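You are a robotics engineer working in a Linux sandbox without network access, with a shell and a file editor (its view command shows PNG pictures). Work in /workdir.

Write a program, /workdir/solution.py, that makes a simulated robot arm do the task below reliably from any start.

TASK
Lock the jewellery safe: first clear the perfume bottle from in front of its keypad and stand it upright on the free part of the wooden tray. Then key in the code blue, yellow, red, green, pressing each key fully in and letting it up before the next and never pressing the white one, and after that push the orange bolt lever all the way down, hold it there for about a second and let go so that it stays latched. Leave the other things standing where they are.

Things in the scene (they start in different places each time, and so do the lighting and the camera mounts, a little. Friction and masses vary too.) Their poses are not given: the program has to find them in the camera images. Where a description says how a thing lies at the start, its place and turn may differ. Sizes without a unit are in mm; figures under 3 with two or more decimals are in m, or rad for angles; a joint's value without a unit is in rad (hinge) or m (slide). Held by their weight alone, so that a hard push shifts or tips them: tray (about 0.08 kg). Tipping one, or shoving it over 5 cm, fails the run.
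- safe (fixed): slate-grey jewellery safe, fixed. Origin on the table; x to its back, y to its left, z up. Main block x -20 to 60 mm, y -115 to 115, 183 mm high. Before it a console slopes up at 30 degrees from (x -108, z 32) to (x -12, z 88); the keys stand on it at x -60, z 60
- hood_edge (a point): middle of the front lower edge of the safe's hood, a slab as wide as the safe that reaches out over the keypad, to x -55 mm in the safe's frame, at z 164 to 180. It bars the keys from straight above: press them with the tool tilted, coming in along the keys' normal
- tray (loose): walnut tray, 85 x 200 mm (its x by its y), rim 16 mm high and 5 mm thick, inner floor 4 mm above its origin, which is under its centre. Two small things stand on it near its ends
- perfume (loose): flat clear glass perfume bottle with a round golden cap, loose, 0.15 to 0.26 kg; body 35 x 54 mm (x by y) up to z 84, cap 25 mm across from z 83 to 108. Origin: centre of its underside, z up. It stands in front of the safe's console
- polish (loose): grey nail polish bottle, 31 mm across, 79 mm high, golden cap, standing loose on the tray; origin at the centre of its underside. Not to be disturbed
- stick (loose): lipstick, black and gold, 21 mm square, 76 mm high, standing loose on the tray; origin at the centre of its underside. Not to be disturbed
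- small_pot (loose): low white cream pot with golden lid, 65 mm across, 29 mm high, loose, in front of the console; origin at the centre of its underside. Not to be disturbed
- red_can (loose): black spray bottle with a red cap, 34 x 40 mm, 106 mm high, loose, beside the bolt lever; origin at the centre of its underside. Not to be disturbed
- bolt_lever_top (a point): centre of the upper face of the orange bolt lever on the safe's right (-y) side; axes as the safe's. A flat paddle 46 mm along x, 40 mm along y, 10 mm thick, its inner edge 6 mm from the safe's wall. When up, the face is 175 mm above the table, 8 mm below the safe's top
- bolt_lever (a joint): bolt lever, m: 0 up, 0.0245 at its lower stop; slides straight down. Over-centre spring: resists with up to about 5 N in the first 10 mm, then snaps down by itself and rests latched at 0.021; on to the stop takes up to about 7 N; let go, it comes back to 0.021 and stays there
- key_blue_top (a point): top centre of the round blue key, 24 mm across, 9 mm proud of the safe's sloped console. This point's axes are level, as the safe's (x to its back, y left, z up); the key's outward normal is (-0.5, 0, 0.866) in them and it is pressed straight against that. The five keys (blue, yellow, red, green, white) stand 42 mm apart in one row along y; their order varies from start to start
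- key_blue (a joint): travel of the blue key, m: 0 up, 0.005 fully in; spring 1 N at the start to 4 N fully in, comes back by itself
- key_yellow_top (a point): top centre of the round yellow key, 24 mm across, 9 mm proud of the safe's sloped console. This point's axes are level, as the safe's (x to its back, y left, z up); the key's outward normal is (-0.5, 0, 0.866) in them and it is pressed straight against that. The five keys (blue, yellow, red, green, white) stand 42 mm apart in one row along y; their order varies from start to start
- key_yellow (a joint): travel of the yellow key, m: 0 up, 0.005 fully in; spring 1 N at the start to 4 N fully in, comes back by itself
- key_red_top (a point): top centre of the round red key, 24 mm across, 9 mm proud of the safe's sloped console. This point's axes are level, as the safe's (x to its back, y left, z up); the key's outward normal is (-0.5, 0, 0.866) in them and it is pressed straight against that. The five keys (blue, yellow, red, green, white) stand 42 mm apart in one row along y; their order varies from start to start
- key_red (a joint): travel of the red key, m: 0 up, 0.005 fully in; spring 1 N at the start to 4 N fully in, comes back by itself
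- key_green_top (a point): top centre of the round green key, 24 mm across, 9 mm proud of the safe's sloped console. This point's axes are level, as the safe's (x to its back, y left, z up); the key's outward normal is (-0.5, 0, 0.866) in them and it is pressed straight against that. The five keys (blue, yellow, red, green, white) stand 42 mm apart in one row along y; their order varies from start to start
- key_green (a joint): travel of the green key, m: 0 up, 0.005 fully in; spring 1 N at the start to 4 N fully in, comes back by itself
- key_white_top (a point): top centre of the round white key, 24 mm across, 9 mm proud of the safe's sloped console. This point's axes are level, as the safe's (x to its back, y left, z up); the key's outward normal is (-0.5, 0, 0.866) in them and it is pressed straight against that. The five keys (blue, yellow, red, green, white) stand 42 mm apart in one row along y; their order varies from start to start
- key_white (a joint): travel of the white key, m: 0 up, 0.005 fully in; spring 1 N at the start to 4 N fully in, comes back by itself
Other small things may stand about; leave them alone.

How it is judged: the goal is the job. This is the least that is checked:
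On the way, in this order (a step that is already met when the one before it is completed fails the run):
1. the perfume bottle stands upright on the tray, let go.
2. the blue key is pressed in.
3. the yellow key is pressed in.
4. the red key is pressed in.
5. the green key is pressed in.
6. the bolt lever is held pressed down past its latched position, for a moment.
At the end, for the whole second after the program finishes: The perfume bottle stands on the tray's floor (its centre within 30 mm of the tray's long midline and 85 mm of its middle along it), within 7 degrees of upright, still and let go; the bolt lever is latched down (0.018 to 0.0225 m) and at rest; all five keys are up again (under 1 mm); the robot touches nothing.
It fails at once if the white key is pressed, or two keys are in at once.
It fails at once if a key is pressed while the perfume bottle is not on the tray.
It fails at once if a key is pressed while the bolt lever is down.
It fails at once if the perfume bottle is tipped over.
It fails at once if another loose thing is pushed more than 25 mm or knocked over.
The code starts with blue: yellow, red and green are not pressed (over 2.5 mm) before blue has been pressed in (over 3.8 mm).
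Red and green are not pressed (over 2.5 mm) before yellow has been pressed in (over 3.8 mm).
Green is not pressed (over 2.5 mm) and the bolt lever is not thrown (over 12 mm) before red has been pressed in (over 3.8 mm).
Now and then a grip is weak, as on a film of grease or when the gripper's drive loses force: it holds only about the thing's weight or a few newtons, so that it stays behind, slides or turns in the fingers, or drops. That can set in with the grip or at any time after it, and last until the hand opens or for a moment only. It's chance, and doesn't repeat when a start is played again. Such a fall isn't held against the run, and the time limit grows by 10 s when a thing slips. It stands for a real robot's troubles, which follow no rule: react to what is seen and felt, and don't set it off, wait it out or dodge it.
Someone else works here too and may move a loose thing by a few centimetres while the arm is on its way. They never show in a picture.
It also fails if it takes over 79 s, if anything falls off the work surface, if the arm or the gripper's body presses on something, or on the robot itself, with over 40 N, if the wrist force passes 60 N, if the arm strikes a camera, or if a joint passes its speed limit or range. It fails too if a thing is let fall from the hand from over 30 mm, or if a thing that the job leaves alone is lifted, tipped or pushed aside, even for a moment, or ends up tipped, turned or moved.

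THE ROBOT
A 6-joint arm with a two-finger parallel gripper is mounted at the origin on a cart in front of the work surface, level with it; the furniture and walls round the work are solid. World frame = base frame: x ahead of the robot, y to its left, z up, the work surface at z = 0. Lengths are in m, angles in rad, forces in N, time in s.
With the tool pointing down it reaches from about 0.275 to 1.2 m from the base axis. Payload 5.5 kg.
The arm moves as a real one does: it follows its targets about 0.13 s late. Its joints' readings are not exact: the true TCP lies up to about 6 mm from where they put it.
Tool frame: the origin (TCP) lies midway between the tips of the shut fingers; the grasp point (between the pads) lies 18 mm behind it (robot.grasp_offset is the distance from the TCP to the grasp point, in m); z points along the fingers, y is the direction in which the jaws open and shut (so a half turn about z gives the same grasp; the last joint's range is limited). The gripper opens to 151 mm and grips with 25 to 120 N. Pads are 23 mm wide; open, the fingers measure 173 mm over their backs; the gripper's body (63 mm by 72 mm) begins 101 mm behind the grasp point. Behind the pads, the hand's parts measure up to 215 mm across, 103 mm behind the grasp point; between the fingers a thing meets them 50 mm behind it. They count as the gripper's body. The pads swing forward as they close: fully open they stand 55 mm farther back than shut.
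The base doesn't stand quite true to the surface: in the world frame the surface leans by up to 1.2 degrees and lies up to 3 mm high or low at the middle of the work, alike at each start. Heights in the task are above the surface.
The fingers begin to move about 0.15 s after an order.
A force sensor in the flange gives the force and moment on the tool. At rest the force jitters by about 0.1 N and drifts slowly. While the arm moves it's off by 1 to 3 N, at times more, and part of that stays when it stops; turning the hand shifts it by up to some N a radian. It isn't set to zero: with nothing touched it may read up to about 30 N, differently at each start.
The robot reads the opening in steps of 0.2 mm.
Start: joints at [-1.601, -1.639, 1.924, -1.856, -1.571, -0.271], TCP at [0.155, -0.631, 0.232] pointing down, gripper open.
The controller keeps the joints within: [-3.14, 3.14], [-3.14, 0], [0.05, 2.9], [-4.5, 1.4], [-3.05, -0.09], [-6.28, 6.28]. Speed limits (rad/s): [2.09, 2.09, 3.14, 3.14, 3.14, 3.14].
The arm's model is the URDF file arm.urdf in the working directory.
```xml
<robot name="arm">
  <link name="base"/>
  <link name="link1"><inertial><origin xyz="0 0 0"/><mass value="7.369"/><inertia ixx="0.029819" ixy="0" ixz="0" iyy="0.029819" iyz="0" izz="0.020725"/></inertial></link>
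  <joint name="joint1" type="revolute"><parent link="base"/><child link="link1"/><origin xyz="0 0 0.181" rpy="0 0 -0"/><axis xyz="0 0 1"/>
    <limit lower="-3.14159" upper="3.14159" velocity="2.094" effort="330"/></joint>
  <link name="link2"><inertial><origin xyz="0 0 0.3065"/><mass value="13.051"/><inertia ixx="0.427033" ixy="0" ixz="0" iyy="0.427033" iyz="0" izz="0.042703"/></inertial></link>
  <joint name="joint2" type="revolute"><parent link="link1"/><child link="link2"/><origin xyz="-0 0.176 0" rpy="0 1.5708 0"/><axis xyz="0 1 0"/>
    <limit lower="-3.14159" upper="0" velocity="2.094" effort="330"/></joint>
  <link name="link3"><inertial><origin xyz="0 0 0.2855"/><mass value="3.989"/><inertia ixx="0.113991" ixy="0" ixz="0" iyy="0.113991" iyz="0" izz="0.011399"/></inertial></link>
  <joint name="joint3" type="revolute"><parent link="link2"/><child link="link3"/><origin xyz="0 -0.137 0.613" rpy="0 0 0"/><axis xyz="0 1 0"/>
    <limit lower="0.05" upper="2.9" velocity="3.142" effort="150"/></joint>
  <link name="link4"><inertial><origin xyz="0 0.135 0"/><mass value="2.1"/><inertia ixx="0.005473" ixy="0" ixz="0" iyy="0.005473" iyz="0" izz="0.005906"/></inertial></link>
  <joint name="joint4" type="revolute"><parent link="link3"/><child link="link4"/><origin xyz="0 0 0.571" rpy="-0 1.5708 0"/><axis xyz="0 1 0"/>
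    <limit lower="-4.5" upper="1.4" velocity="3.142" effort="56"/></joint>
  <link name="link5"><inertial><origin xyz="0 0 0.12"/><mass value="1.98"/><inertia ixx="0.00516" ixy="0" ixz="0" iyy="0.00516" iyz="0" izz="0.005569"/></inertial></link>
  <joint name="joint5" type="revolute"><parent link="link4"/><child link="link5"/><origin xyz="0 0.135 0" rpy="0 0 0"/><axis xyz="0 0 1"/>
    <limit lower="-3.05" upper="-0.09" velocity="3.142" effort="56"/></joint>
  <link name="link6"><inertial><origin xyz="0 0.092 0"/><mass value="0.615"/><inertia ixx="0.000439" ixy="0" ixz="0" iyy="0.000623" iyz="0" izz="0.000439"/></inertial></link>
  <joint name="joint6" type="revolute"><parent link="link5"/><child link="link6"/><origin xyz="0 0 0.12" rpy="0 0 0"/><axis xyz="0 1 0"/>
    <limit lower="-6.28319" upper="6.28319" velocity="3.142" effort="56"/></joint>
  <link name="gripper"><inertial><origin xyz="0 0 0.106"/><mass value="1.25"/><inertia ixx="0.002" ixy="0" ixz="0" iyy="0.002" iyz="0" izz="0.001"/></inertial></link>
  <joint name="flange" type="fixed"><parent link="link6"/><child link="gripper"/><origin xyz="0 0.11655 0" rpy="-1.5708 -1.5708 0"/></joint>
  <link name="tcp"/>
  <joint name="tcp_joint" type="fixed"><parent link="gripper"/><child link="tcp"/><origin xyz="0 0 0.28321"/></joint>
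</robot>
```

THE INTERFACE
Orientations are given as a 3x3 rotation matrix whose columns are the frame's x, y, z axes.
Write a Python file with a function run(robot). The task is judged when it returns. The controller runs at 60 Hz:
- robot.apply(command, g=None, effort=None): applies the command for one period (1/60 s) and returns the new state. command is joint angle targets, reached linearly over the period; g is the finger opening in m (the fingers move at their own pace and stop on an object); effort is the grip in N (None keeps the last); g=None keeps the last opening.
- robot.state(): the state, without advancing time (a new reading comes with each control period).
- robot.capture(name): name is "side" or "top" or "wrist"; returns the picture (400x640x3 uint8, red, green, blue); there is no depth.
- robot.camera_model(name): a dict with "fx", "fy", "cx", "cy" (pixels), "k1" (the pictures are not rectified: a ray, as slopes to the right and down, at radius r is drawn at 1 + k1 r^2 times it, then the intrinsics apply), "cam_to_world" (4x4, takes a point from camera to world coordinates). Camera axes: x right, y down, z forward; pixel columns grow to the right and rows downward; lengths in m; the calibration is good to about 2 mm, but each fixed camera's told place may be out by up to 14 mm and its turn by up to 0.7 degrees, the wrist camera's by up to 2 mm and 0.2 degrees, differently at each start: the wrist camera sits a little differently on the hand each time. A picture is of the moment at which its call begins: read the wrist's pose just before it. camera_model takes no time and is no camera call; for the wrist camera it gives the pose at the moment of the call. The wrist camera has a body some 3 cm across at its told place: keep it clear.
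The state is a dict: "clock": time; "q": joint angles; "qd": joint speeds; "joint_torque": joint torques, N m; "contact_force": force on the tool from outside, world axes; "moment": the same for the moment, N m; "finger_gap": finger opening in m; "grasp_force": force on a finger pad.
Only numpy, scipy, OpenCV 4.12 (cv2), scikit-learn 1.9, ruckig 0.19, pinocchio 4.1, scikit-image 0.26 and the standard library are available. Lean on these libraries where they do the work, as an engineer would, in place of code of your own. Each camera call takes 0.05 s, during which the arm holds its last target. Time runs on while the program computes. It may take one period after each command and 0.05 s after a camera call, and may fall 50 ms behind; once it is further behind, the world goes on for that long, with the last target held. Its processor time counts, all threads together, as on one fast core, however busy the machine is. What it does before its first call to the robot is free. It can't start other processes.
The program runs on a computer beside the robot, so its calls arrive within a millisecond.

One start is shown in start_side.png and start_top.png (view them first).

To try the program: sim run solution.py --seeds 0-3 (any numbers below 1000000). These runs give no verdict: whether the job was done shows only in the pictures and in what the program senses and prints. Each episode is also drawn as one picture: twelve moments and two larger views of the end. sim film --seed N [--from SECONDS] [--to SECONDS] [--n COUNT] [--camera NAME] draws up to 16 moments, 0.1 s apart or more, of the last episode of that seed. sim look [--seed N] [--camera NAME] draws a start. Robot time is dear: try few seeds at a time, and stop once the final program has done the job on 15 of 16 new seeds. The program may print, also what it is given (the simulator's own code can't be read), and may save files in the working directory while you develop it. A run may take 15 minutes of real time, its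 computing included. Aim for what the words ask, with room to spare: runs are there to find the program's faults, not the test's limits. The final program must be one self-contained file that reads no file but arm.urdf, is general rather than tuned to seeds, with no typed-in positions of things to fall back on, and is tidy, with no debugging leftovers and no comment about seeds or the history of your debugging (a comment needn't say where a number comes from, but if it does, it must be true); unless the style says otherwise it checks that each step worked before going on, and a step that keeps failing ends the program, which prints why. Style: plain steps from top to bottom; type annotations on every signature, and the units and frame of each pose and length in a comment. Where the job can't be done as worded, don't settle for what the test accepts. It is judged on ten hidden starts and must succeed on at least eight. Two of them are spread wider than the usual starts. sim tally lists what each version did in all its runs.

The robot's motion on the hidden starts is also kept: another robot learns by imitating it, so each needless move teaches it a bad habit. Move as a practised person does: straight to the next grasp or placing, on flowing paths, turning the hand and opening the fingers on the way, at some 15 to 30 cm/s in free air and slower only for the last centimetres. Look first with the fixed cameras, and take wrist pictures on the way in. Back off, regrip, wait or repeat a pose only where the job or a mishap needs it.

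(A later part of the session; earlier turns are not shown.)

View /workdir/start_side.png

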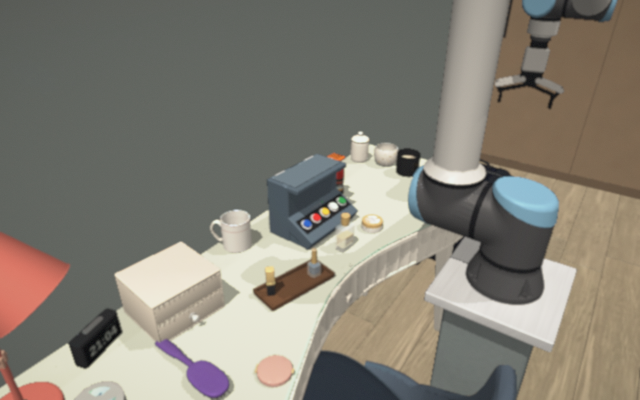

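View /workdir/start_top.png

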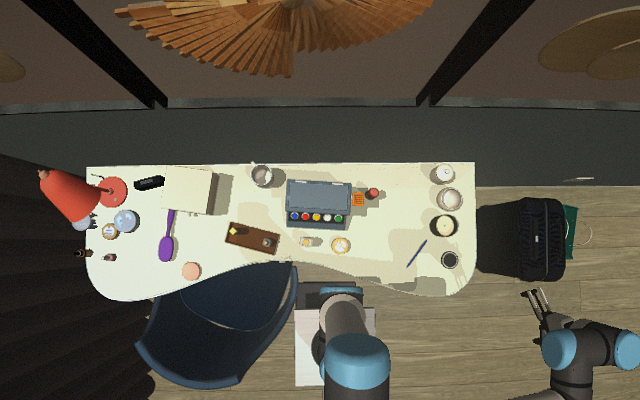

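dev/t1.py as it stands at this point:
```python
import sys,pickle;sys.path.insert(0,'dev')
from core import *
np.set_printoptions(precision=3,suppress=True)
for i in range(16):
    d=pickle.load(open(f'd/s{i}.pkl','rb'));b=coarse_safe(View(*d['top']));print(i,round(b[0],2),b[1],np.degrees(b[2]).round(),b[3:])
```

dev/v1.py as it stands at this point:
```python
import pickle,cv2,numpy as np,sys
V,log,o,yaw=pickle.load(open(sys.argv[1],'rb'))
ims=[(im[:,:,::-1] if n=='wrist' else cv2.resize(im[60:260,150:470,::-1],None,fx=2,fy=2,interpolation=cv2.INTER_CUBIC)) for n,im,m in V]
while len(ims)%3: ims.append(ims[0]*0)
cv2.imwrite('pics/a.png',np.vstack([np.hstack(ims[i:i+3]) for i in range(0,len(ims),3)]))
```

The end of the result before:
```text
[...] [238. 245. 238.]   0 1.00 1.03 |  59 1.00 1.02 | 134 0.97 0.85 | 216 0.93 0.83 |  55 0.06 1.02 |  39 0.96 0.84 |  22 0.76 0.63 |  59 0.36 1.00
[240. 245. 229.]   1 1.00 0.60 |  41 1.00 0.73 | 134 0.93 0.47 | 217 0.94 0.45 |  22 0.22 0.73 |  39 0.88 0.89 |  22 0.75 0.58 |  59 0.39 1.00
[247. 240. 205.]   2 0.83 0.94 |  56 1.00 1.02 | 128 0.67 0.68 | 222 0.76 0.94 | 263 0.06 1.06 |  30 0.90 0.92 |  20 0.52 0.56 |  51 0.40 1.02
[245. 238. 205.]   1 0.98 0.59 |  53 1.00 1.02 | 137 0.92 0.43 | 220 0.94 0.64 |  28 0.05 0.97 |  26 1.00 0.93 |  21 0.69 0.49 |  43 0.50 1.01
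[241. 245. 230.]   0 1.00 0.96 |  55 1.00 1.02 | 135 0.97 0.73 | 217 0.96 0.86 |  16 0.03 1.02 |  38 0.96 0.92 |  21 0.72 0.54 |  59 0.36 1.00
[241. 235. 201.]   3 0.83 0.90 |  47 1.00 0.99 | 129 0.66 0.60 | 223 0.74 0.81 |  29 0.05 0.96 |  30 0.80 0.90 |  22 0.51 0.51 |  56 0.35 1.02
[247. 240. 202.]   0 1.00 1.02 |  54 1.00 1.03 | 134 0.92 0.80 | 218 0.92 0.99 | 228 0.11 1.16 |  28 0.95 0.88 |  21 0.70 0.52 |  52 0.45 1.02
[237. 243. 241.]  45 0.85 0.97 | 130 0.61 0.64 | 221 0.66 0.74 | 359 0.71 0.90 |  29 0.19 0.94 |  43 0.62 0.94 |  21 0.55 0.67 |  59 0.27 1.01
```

```bash
cd /workdir; cat > solution.py <<'E'
"""Lock the jewellery safe: perfume onto the tray, key in the code, throw the bolt.

Lengths are in m, angles in rad, forces in N, times in s. Positions are in the world (base)
frame unless a comment names another. A hand pose is (x, y, z of the TCP, yaw, tilt): yaw is the
heading of the tool's x axis (the camera's side), tilt leans the fingers from straight down
towards that heading.
"""
from __future__ import annotations

from dataclasses import dataclass
from typing import Any, Callable

import cv2
import numpy as np
import pinocchio as pin
from ruckig import InputParameter, Ruckig, Trajectory
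from scipy.optimize import least_squares

Array = np.ndarray
cv2.setNumThreads(1)

PERIOD = 1 / 60  # s, one control period
UP = np.array([0.0, 0.0, 1.0])

# The safe; m, in the safe's frame.
KEY_TILT = np.pi / 6  # rad, slope of the console
KEY_NORMAL = np.array([-np.sin(KEY_TILT), 0.0, np.cos(KEY_TILT)])
KEY_TOPS = np.array([[-0.06, 0.042 * i, 0.06] for i in range(-2, 3)]) + 0.009 * KEY_NORMAL
KEY_TRAVEL = 0.005
LEVER_Y, LEVER_Z = -0.141, 0.175  # centre of the raised paddle's upper face
LEVER_TRAVEL = 0.0245
CODE = ("blue", "yellow", "red", "green")

# The loose things; m, each in its own frame.
BOTTLE_HALF = np.array([0.0175, 0.027])
CAP_RADIUS, CAP_BOTTOM, CAP_TOP = 0.0125, 0.084, 0.108
TRAY_HALF = np.array([0.0425, 0.1])
TRAY_FLOOR, TRAY_RIM = 0.004, 0.016
ITEM_TOP = 0.082  # tops of the polish and the lipstick above the table

# Hue range (degrees) and least saturation of each paint, after white balance.
PAINTS = {
    "blue": (200, 245, 0.35), "yellow": (35, 70, 0.45), "red": (340, 14, 0.4),
    "green": (100, 170, 0.35), "orange": (15, 52, 0.45), "walnut": (8, 30, 0.33),
    "gold": (29, 70, 0.24),
}


class StepFailed(Exception):
    """A step of the job could not be done; the message says why."""


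# ------------------------------------------------------------------ geometry and pictures

@dataclass
class Frame:
    """A level frame: origin (m, world) and yaw (rad, about world z)."""
    origin: Array
    yaw: float

    @property
    def axes(self) -> Array:
        return pin.rpy.rpyToMatrix(0.0, 0.0, float(self.yaw))

    def to_world(self, points: Any) -> Array:
        return self.origin + np.asarray(points) @ self.axes.T

    def to_local(self, points: Array) -> Array:
        return (points - self.origin) @ self.axes


class View:
    """One picture with the camera's calibration and pose at that moment."""

    def __init__(self, image: Array, model: dict[str, Any]) -> None:
        self.image = image
        self.focal = np.array([model["fx"], model["fy"]])  # pixels
        self.centre = np.array([model["cx"], model["cy"]])  # pixels
        self.k1 = model["k1"]
        self.axes = model["cam_to_world"][:3, :3]
        self.eye = model["cam_to_world"][:3, 3]  # m, world
        pixels = image[::8, ::8].reshape(-1, 3).astype(np.float32)
        brightness = pixels.sum(axis=1)
        # The pale table top is the brightest large surface: it serves as white.
        self.white = np.median(pixels[brightness >= np.percentile(brightness, 85)], axis=0)

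    def project(self, points: Array) -> Array:
        """World points (m) to pixels."""
        local = (points - self.eye) @ self.axes
        slope = local[..., :2] / np.maximum(local[..., 2:], 1e-3)
        radius2 = np.minimum(slope[..., :1] ** 2 + slope[..., 1:] ** 2, 1.5)
        return slope * (1 + self.k1 * radius2) * self.focal + self.centre

    def at_height(self, pixels: Array, z: float) -> Array:
        """World points (m) at which the pixels' rays meet the level plane at height z (m)."""
        drawn = slope = (pixels - self.centre) / self.focal
        for _ in range(6):
            slope = drawn / (1 + self.k1 * (slope ** 2).sum(axis=-1, keepdims=True))
        rays = np.concatenate([slope, np.ones_like(slope[..., :1])], axis=-1) @ self.axes.T
        return self.eye + rays * (z - self.eye[2]) / rays[..., 2:]

    def hsv(self, rgb: Array) -> Array:
        """White-balanced hue (degrees), saturation and value (table = 1) of this view's pixels."""
        smooth = cv2.GaussianBlur(rgb.astype(np.float32), (3, 3), 0.6)
        return cv2.cvtColor(smooth / self.white, cv2.COLOR_RGB2HSV)


class Plan:
    """A view redrawn as a map of a frame's xy plane; rows run along its x, columns along its y."""

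    def __init__(self, view: View, frame: Frame, half: tuple[float, float], step: float) -> None:
        # half: reach from the frame's origin, step: size of a cell; both m
        self.frame, self.step = frame, step
        self.middle = np.round(np.array(half) / step).astype(int)
        self.points = self.world(np.stack(np.indices(2 * self.middle + 1), axis=-1))
        pixels = view.project(self.points).astype(np.float32)
        self.hsv = view.hsv(cv2.remap(view.image, pixels, None, cv2.INTER_LINEAR))

    def world(self, cells: Array) -> Array:
        """Cells (row, column) to world points (m)."""
        return self.frame.origin + ((cells - self.middle) * self.step) @ self.frame.axes[:, :2].T


def paint_mask(hsv: Array, paint: str) -> Array:
    low, high, saturation = PAINTS[paint]
    hue = hsv[..., 0]
    in_range = (hue >= low) & (hue <= high) if low < high else (hue >= low) | (hue <= high)
    return (in_range & (hsv[..., 1] > saturation) & (hsv[..., 2] > 0.17)).astype(np.uint8)


def outlines(mask: Array, least_area: float) -> list[Array]:
    """Outlines (column, row) of the mask's blobs of over least_area cells, largest first."""
    found = cv2.findContours(mask, cv2.RETR_EXTERNAL, cv2.CHAIN_APPROX_SIMPLE)[0]
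    large = [outline[:, 0] for outline in found if cv2.contourArea(outline) > least_area]
    return sorted(large, key=cv2.contourArea, reverse=True)


def half_turn(angle: float) -> float:
    """The angle (rad) folded into -pi/2 .. pi/2, for shapes alike after a half turn."""
    return (angle + np.pi / 2) % np.pi - np.pi / 2


def enclosing_box(points: Array) -> tuple[Frame, Array]:
    """Smallest level rectangle round world points: its frame (y along it) and its sides (m)."""
    centre, sides, degrees = cv2.minAreaRect(points[:, :2].astype(np.float32))
    yaw = np.radians(degrees) + (np.pi / 2 if sides[0] > sides[1] else 0.0)
    return Frame(np.array([*centre, 0.0]), half_turn(yaw)), np.sort(sides)


# ------------------------------------------------------------------ finding things

@dataclass
class Safe:
    frame: Frame
    lever_x: float  # m, safe frame
    slots: dict[str, int]  # colour -> row of KEY_TOPS


@dataclass
class Tray:
    frame: Frame
    items: Array  # m, tray frame: where the two small things stand, one row each


def find_safe(view: View) -> Safe | None:
    """From above: swing the key row round each orange blob until it lies on the four colours."""
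    hsv = view.hsv(view.image)
    paints = [cv2.GaussianBlur(paint_mask(hsv, c).astype(np.float32), (0, 0), 1.5) for c in CODE]
    orange = paint_mask(hsv, "orange") * (hsv[..., 2] > 0.55)
    orange = cv2.morphologyEx(orange, cv2.MORPH_CLOSE, np.ones((3, 3), np.uint8))
    _, _, stats, centres = cv2.connectedComponentsWithStats(orange)
    yaws = np.radians(np.arange(-70.0, 71.0))
    turns = np.array([Frame(np.zeros(3), yaw).axes.T for yaw in yaws])
    best, best_score = None, 2.0
    for centre in centres[(stats[:, 4] > 60) & (stats[:, 4] < 300)]:
        lever = view.at_height(centre, LEVER_Z)
        for lever_x in np.arange(-0.02, 0.04, 0.003):
            offset = np.array([lever_x, LEVER_Y, LEVER_Z])
            pixels = view.project(lever + (KEY_TOPS - offset) @ turns).astype(np.float32)
            seen = np.array([cv2.remap(paint, pixels, None, cv2.INTER_LINEAR) for paint in paints])
            scores = seen.max(axis=2).sum(axis=0)
            k = scores.argmax()
            slots = dict(zip(CODE, seen[:, k].argmax(axis=1)))
            if scores[k] > best_score and len(set(slots.values())) == len(CODE):
                frame = Frame(lever - offset @ turns[k], yaws[k])
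                best, best_score = Safe(frame, lever_x, slots), scores[k]
    return best


def refine_safe(view: View, safe: Safe) -> Frame | None:
    """From close by: fit the safe's frame to the centres of the four coloured keys."""
    plan = Plan(view, Frame(safe.frame.to_world(KEY_TOPS[2]), safe.frame.yaw), (0.05, 0.135), 0.001)
    pixels = []
    for colour in CODE:
        blobs = outlines(paint_mask(plan.hsv, colour), 250)
        discs = [blob for blob in blobs if cv2.minEnclosingCircle(blob)[1] < 18]
        if not discs:
            return None
        moments = cv2.moments(cv2.convexHull(discs[0]))
        cell = np.array([moments["m01"], moments["m10"]]) / moments["m00"]
        pixels.append(view.project(plan.world(cell)))
    # A key's coloured flank shows too, so its blob is centred a little below its top.
    model = KEY_TOPS[[safe.slots[colour] for colour in CODE]] - 0.003 * KEY_NORMAL

    def misfit(guess: Array) -> Array:
        return (view.project(Frame(guess[:3], guess[3]).to_world(model)) - pixels).ravel()

    fit = least_squares(misfit, np.r_[safe.frame.origin, safe.frame.yaw], method="lm")
    if np.abs(fit.fun).max() > 3.0 or abs(fit.x[2]) > 0.02:
        return None
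    return Frame(fit.x[:3], fit.x[3])


def find_tray(view: View) -> Frame | None:
    """The walnut blob of the tray's size; needs the whole tray in the picture."""
    mask = paint_mask(view.hsv(view.image), "walnut")
    mask = cv2.morphologyEx(mask, cv2.MORPH_OPEN, np.ones((3, 3), np.uint8))
    best, best_error = None, 0.012
    for outline in outlines(mask, 300):
        frame, sides = enclosing_box(view.at_height(outline, 0.7 * TRAY_RIM))
        error = np.abs(sides - 2 * TRAY_HALF).max()
        if error < best_error:
            best, best_error = frame, error
    return best


def find_items(view: View, tray: Frame) -> Array | None:
    """Places (m, tray frame) of the golden tops of the thing in each half of the tray."""
    plan = Plan(view, Frame(tray.origin + ITEM_TOP * UP, tray.yaw), (0.06, 0.12), 0.001)
    gold = cv2.morphologyEx(paint_mask(plan.hsv, "gold"), cv2.MORPH_OPEN, np.ones((5, 5), np.uint8))
    halves: dict[bool, Array] = {}
    for outline in outlines(gold, 50):
        points = plan.world(outline[:, ::-1])[:, :2]
        # The flank trails off towards the camera: the top is the blob's far end.
        away = points.mean(axis=0) - view.eye[:2]
        away /= np.linalg.norm(away)
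        across = np.array([-away[1], away[0]])
        width = np.ptp(points @ across)
        top = (away * ((points @ away).max() - width / 2)
               + across * ((points @ across).max() - width / 2))
        place = tray.to_local(np.r_[top, 0.0])
        if width < 0.036 and abs(place[0]) < 0.035 and 0.025 < abs(place[1]) < 0.095:
            halves.setdefault(bool(place[1] > 0), place)
    return np.array([halves[False], halves[True]]) if len(halves) == 2 else None


def find_cap(view: View, near: Array, reach: float, step: float = 0.001,
             avoid: Array | None = None) -> Array | None:
    """Top centre (m, world) of the perfume's cap, within reach (m) of near and at its height.

    step: grid size (m); avoid: world points (m) of other golden things.
    """
    plan = Plan(view, Frame(near, 0.0), (reach + 0.025, reach + 0.025), step)
    # The cap's outline in the plan: its top, smeared towards the camera by its flank.
    flank = CAP_TOP - CAP_BOTTOM
    trail = (view.eye - near)[:2] * flank / (view.eye[2] - near[2] + flank)
    size = round(0.036 / step)
    grid = np.stack(np.indices((2 * size + 1, 2 * size + 1)) - size, axis=-1) * step
    along = np.clip(grid @ trail / max(trail @ trail, 1e-9), 0.0, 1.0)
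    distance = np.linalg.norm(grid - along[..., None] * trail, axis=-1) - CAP_RADIUS
    inside, ring = distance < 0, (distance > 0.001) & (distance < 0.008)
    kernel = inside / inside.sum() - ring / ring.sum()
    score = cv2.filter2D(paint_mask(plan.hsv, "gold").astype(np.float32), -1, kernel)
    score[np.linalg.norm(plan.points - near, axis=-1) > reach] = 0.0
    for other in [] if avoid is None else avoid:
        score[np.linalg.norm((plan.points - other)[..., :2], axis=-1) < 0.025] = 0.0
    if score.max() < 0.55:
        return None
    return plan.points[score > score.max() - 0.03].mean(axis=0)


def bottle_yaw_scores(view: View, cap: Array, yaws: Array) -> Array:
    """How well the glass body's foot and shoulder edges match the picture at each yaw (rad)."""
    rgb = cv2.GaussianBlur(view.image, (0, 0), 0.8).astype(np.float32)
    shade = np.log(rgb[..., 2] + 10.0)
    edges = []  # bottle frame: (edge, point along it, side of it, xyz)
    for z in (0.003, 0.074):
        for axis in (0, 1):
            for sign in (-1, 1):
                edge = np.zeros((3, 12, 2, 3))
                edge[..., 2] = z
                edge[..., 1 - axis] = np.linspace(-0.7, 0.7, 12)[:, None] * BOTTLE_HALF[1 - axis]
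                edge[..., axis] = sign * (BOTTLE_HALF[axis] + np.array([-0.001, 0.001])
                                          + np.array([-0.003, -0.0015, 0.0])[:, None, None])
                edges.append(edge)
    foot = cap - CAP_TOP * UP
    points = np.array([Frame(foot, yaw).to_world(edges) for yaw in yaws])
    pixels = view.project(points).astype(np.float32).reshape(len(yaws), -1, 2)
    values = cv2.remap(shade, pixels, None, cv2.INTER_LINEAR).reshape(points.shape[:-1])
    contrast = np.clip(values[..., 1] - values[..., 0], -0.05, 0.05)
    return (np.abs(contrast.mean(axis=-1)).max(axis=-1) ** 2).sum(axis=-1)
E
cat > dev/t5.py <<'E'
import sys,pickle,glob,time;sys.path.insert(0,'.')
from solution import *
np.set_printoptions(precision=1,suppress=True,linewidth=200)
def T(f,*a,**k):
    t=time.process_time();r=f(*a,**k);TT.setdefault(f.__name__,[]).append(time.process_time()-t);return r
TT={};S=[]
for i in range(16):
    d=pickle.load(open(f'd/s{i}.pkl','rb'));v=T(View,*d['top']);s=T(find_safe,v);t=T(find_tray,v);it=T(find_items,v,t)
    c=T(find_cap,v,s.frame.to_world([-.17,0,.108]),.13,.002,t.to_world(it));S.append((s,t,it,c))
    print(i,s.frame.origin*1e3,np.degrees(s.frame.yaw).round(),round(s.lever_x,3),[int(x) for x in s.slots.values()],t.origin*1e3,it[:,:2].ravel()*1e3,s.frame.to_local(c)*1e3)
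rows=[]
for f in sorted(glob.glob('d/e2_*')):
    V,log,o,yaw,t,ty,c=pickle.load(open(f,'rb'));i=np.argmin([np.linalg.norm(x[0].frame.origin-o) for x in S]);s,t,it,c=S[i];print('seed',i,'items',it[:,:2].ravel()*1e3);r=[]
    for k,(n,im,m) in enumerate(V):
        v=View(im,m);f=T(refine_safe,v,s);cc=T(find_cap,v,c,.06) if k<4 else None;tt=T(find_tray,v);ii=None if tt is None else T(find_items,v,tt);y=None
        if cc is not None:
            Y=np.radians(np.arange(-90,90,2.));sc=T(bottle_yaw_scores,v,cc,Y);y=np.degrees(Y[sc.argmax()])
            im=im.copy()
            for z in (0,.074):
                P=Frame(cc-.108*UP,np.radians(y)).to_world([[a*.0175,b*.027,z] for a,b in((1,1),(1,-1),(-1,-1),(-1,1))])
                for p in v.project(P): cv2.circle(im,tuple(p.round().astype(int)),1,(255,0,0),-1)
            u=v.project(cc).round().astype(int);cv2.circle(im,tuple(u),1,(0,0,255),-1);r.append(cv2.resize(cv2.getRectSubPix(im,(120,120),(float(u[0]),float(u[1]-10))),None,fx=2,fy=2)[:,:,::-1])
        print('  ',k,'safe',f and ((f.origin-s.frame.origin)*1e3,np.degrees(f.yaw).round(1)),'cap',None if cc is None else (cc-c)[:2]*1e3,y,'tray',tt and ((tt.origin-t.origin)[:2]*1e3,np.degrees(tt.yaw-t.yaw).round(1)),None if ii is None else ii[:,:2].ravel()*1e3)
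    rows.append(np.hstack(r))
cv2.imwrite('pics/a.png',np.vstack([np.hstack(rows[i:i+2]) for i in range(0,8,2)]))
print({k:round(max(v)*1e3) for k,v in TT.items()})
E
OMP_NUM_THREADS=1 python dev/t5.py | sed 's/array//g;s/np.float64//g'
```

View /workdir/pics/a.png

```text
0 [624.6   4.5   0. ] -20.0 0.004 [3, 2, 4, 0] [528.9 337.3   0. ] [ -0.7 -65.3  -5.7  66.3] [-131.9   25.9  108. ]
1 [574.8  98.3   0. ] 3.0 0.004 [1, 3, 2, 4] [453.3 379.    0. ] [ -4.5 -82.    0.2  76.9] [-167.7   43.9  108. ]
2 [643.7  13.6   0. ] -9.0 0.004 [1, 2, 3, 0] [528.9 341.8   0. ] [ -4.7 -68.7   4.7  45.4] [-86.7  16.  108. ]
3 [587.8 -53.4   0. ] 16.0 0.004 [0, 4, 2, 3] [389.6 381.9   0. ] [  4.5 -75.5  -4.1  42.8] [-153.9   45.3  108. ]
4 [590.8  76.4   0. ] -11.0 -0.002 [4, 3, 1, 2] [472.3 339.4   0. ] [ -3.5 -61.3  -0.7  66.6] [-161.5   32.9  108. ]
5 [592.1  85.9   0. ] 5.0 -0.002 [1, 3, 2, 4] [478.2 324.3   0. ] [  3.3 -76.2  10.9  61.1] [-121.3   33.9  108. ]
6 [620.7 -86.9   0. ] 14.0 0.004 [4, 2, 0, 1] [421.1 239.3   0. ] [ -8.6 -78.1  -7.7  65. ] [-65.7   4.9 108. ]
7 [642.2  70.3   0. ] 2.0 0.001 [4, 0, 1, 2] [442.1 437.9   0. ] [ -4.6 -66.4  -4.5  68.6] [-166.5   13.9  108. ]
8 [607.9  14.3   0. ] -13.0 0.004 [0, 1, 4, 3] [484.9 322.7   0. ] [  3.3 -66.4   4.3  74.3] [-68.4 -40.2 108. ]
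9 [618.2 -20.4   0. ] -10.0 0.004 [3, 4, 1, 0] [487.1 224.9   0. ] [  6.5 -61.5   2.1  56.3] [-165.6   21.1  108. ]
10 [615.7   5.4   0. ] -1.0 0.004 [2, 4, 3, 0] [465.  281.1   0. ] [  3.9 -64.7   7.5  70.9] [-155.7   60.9  108. ]
11 [600.7  54.7   0. ] -19.0 0.001 [1, 4, 2, 0] [456.3 328.2   0. ] [  1.6 -62.3  -0.5  70.5] [-118.2   36.9  108. ]
12 [639.8  68.    0. ] 0.0 0.004 [0, 4, 2, 1] [549.5 349.4   0. ] [ -8.  -59.2  -5.3  48.3] [-156.   26.  108.]
13 [608.2  33.3   0. ] 11.0 0.004 [3, 1, 0, 4] [492.4 353.4   0. ] [  8.7 -76.   -3.5  49.4] [-67.6 -39.3 108. ]
14 [ 543.1 -134.6   -0. ] 18.0 0.004 [0, 2, 4, 3] [421.1 273.9   0. ] [  2.5 -76.2  -8.7  40.2] [-155.5    5.8  108. ]
15 [566.9 -46.8   0. ] -26.0 0.004 [1, 2, 0, 3] [423.1 417.9   0. ] [  7.4 -65.4  -4.7  72.5] [-68.5   1.7 108. ]
seed 14 items [  2.5 -76.2  -8.7  40.2]
   0 safe None cap [ -1.9 -14.3] 2.0 tray None None
   1 safe None cap [ -2.1 -15.1] 4.0 tray None None
   2 safe (([  0.9, -19.6,   7. ]), (17.0)) cap [ -2.3 -16.9] 0.0 tray None None
   3 safe (([  1.1, -19.6,   7. ]), (17.0)) cap [ -2.1 -16.9] -4.0 tray None None
   4 safe None cap None None tray (([  6.3, -14.4]), (-0.7)) [  3.1 -77.3  -3.2  29.8]
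   5 safe None cap None None tray (([  5.5, -11.5]), (-0.7)) [  3.7 -77.9  -1.6  37.4]
seed 15 items [  7.4 -65.4  -4.7  72.5]
   0 safe (([ 1.6, -2.8,  6.4]), (-25.7)) cap [  0.8 -16.4] -22.0 tray None None
   1 safe (([ 1.8, -3. ,  8.9]), (-25.7)) cap [ 4. -9.] -22.0 tray None None
   2 safe (([ 1. , -7.1,  4.4]), (-26.2)) cap [ 4.8 -6.5] -26.0 tray None None
   3 safe (([ 0.8, -6.1,  7.4]), (-25.6)) cap [ 4.1 -5.8] -20.0 tray None None
   4 safe None cap None None tray (([ 5.3, -2.1]), (-0.4)) [  7.3 -66.1  -1.2  69.8]
   5 safe None cap None None tray (([ 4.9, -5.2]), (-0.5)) [  8.  -65.4  -4.9  78.2]
seed 1 items [ -4.5 -82.    0.2  76.9]
   0 safe None cap [ 10.9 -18.8] 10.0 tray None None
   1 safe None cap [ 10.5 -18.5] 8.0 tray None None
   2 safe (([ 12.6, -20. ,   5.2]), (3.7)) cap [ 10.2 -19.1] 10.0 tray (([ 14.5, -18.3]), (-0.5)) None
   3 safe None cap [ 10.3 -19. ] 10.0 tray None None
   4 safe (([ 13.4, -19.2,   7. ]), (2.7)) cap None None tray (([ 13.8, -16.4]), (-0.6)) [ -4.  -80.5   0.   63.8]
   5 safe None cap None None tray (([ 13.6, -17.2]), (-0.7)) [ -3.2 -78.2   7.9  69.8]
seed 3 items [  4.5 -75.5  -4.1  42.8]
   0 safe None cap [ 0.4 10.2] 32.0 tray None None
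   1 safe None cap [ 0. 10.] 29.999999999999996 tray None None
   2 safe (([1.8, 6.9, 7.6]), (15.3)) cap [-0.1  9.1] 32.0 tray None None
   3 safe (([2. , 7. , 7.9]), (15.4)) cap [-0.1  9.1] 32.0 tray None None
   4 safe None cap None None tray (([ 6.8, 11.7]), (-0.3)) [  3.8 -77.6   1.6  32.9]
   5 safe None cap None None tray (([ 5.6, 12.1]), (-0.2)) [  4.  -76.    4.2  37.2]
seed 11 items [  1.6 -62.3  -0.5  70.5]
   0 safe None cap [-42.4 -25.8] -22.0 tray None None
   1 safe None cap [-41.8 -24.4] -26.0 tray (([19.5, -3.7]), (0.1)) None
   2 safe None cap [-42.5 -27. ] -26.0 tray (([21.1, -3.8]), (-0.3)) [  0.6 -62.3   4.4  54.6]
   3 safe None cap [-42.4 -26.3] -26.0 tray None None
   4 safe None cap None None tray (([20.8,  2. ]), (-0.2)) [  0.7 -63.2   3.1  61. ]
   5 safe None cap None None tray (([20.4, -0.3]), (-0.3)) [  0.7 -62.5   6.9  61.5]
seed 10 items [  3.9 -64.7   7.5  70.9]
   0 safe None cap [ 2.3 -7. ] -6.000000000000001 tray None None
   1 safe None cap [ 2.1 -6.9] -10.0 tray (([  3.3, -10.3]), (-0.3)) None
   2 safe (([ 4.1, -8.4,  6. ]), (-1.3)) cap [ 1.  -7.3] -8.0 tray (([ 3.2, -8.3]), (-0.3)) [  5.1 -63.3   9.7  58.5]
   3 safe (([ 4.3, -8.2,  6.4]), (-1.3)) cap [ 1. -7.] -10.0 tray (([  3.6, -12.4]), (-0.3)) None
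   4 safe (([  4.2, -10. ,  -0.3]), (-1.6)) cap None None tray (([ 3.3, -6.9]), (-0.4)) [  4.9 -63.9  10.6  58.6]
   5 safe None cap None None tray (([ 2.9, -7.4]), (-0.2)) [  5.5 -62.    8.8  70.7]
seed 9 items [  6.5 -61.5   2.1  56.3]
   0 safe (([-11. , -10.5,   5.2]), (-9.6)) cap [-11.3  -8.4] 6.000000000000001 tray None None
   1 safe (([-10.2, -10.3,   6.7]), (-9.7)) cap [-11.8  -8.3] 6.000000000000001 tray (([-10.1,  -8.4]), (0.1)) [ 13.  -72.7   5.6  42.4]
   2 safe (([-10.3, -10.9,   6.4]), (-9.9)) cap [-12.   -9.5] 2.0 tray (([-10.2,  -8.9]), (-0.0)) [ 14.2 -68.9   3.7  51.9]
   3 safe (([-10.3, -10.7,   7.5]), (-9.9)) cap [-12.5  -9.5] 4.0 tray (([-10.7,  -8.2]), (-0.1)) [ 15.3 -70.    9.9  38.9]
   4 safe (([-10.3,  -8.9,   9.2]), (-9.9)) cap None None tray (([-10.3,  -7.5]), (-0.1)) [  9.7 -62.8   2.8  55. ]
   5 safe None cap None None tray (([-10.9,  -9.1]), (0.0)) None
seed 6 items [ -8.6 -78.1  -7.7  65. ]
   0 safe None cap None None tray None None
   1 safe None cap None None tray None None
   2 safe (([ 1.8, -0.2,  8.4]), (13.1)) cap [ 4. -2.] 14.0 tray None None
   3 safe (([ 2. , -0. ,  8.2]), (13.1)) cap [ 4.  -1.6] 12.000000000000002 tray None None
   4 safe None cap None None tray (([5.7, 4.5]), (-0.7)) [ -8.8 -80.6  -7.3  59.6]
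   5 safe None cap None None tray (([5.9, 3.6]), (-0.6)) [ -8.9 -79.   -6.6  62.5]
Traceback (most recent call last):
  File "/workdir/dev/t5.py", line 25, in <module>
    cv2.imwrite('pics/a.png',np.vstack([np.hstack(rows[i:i+2]) for i in range(0,8,2)]))
                             ~~~~~~~~~^^^^^^^^^^^^^^^^^^^^^^^^^^^^^^^^^^^^^^^^^^^^^^^^
ValueError: all the input array dimensions except for the concatenation axis must match exactly, but along dimension 1, the array at index 0 has size 1920 and the array at index 3 has size 1440
```

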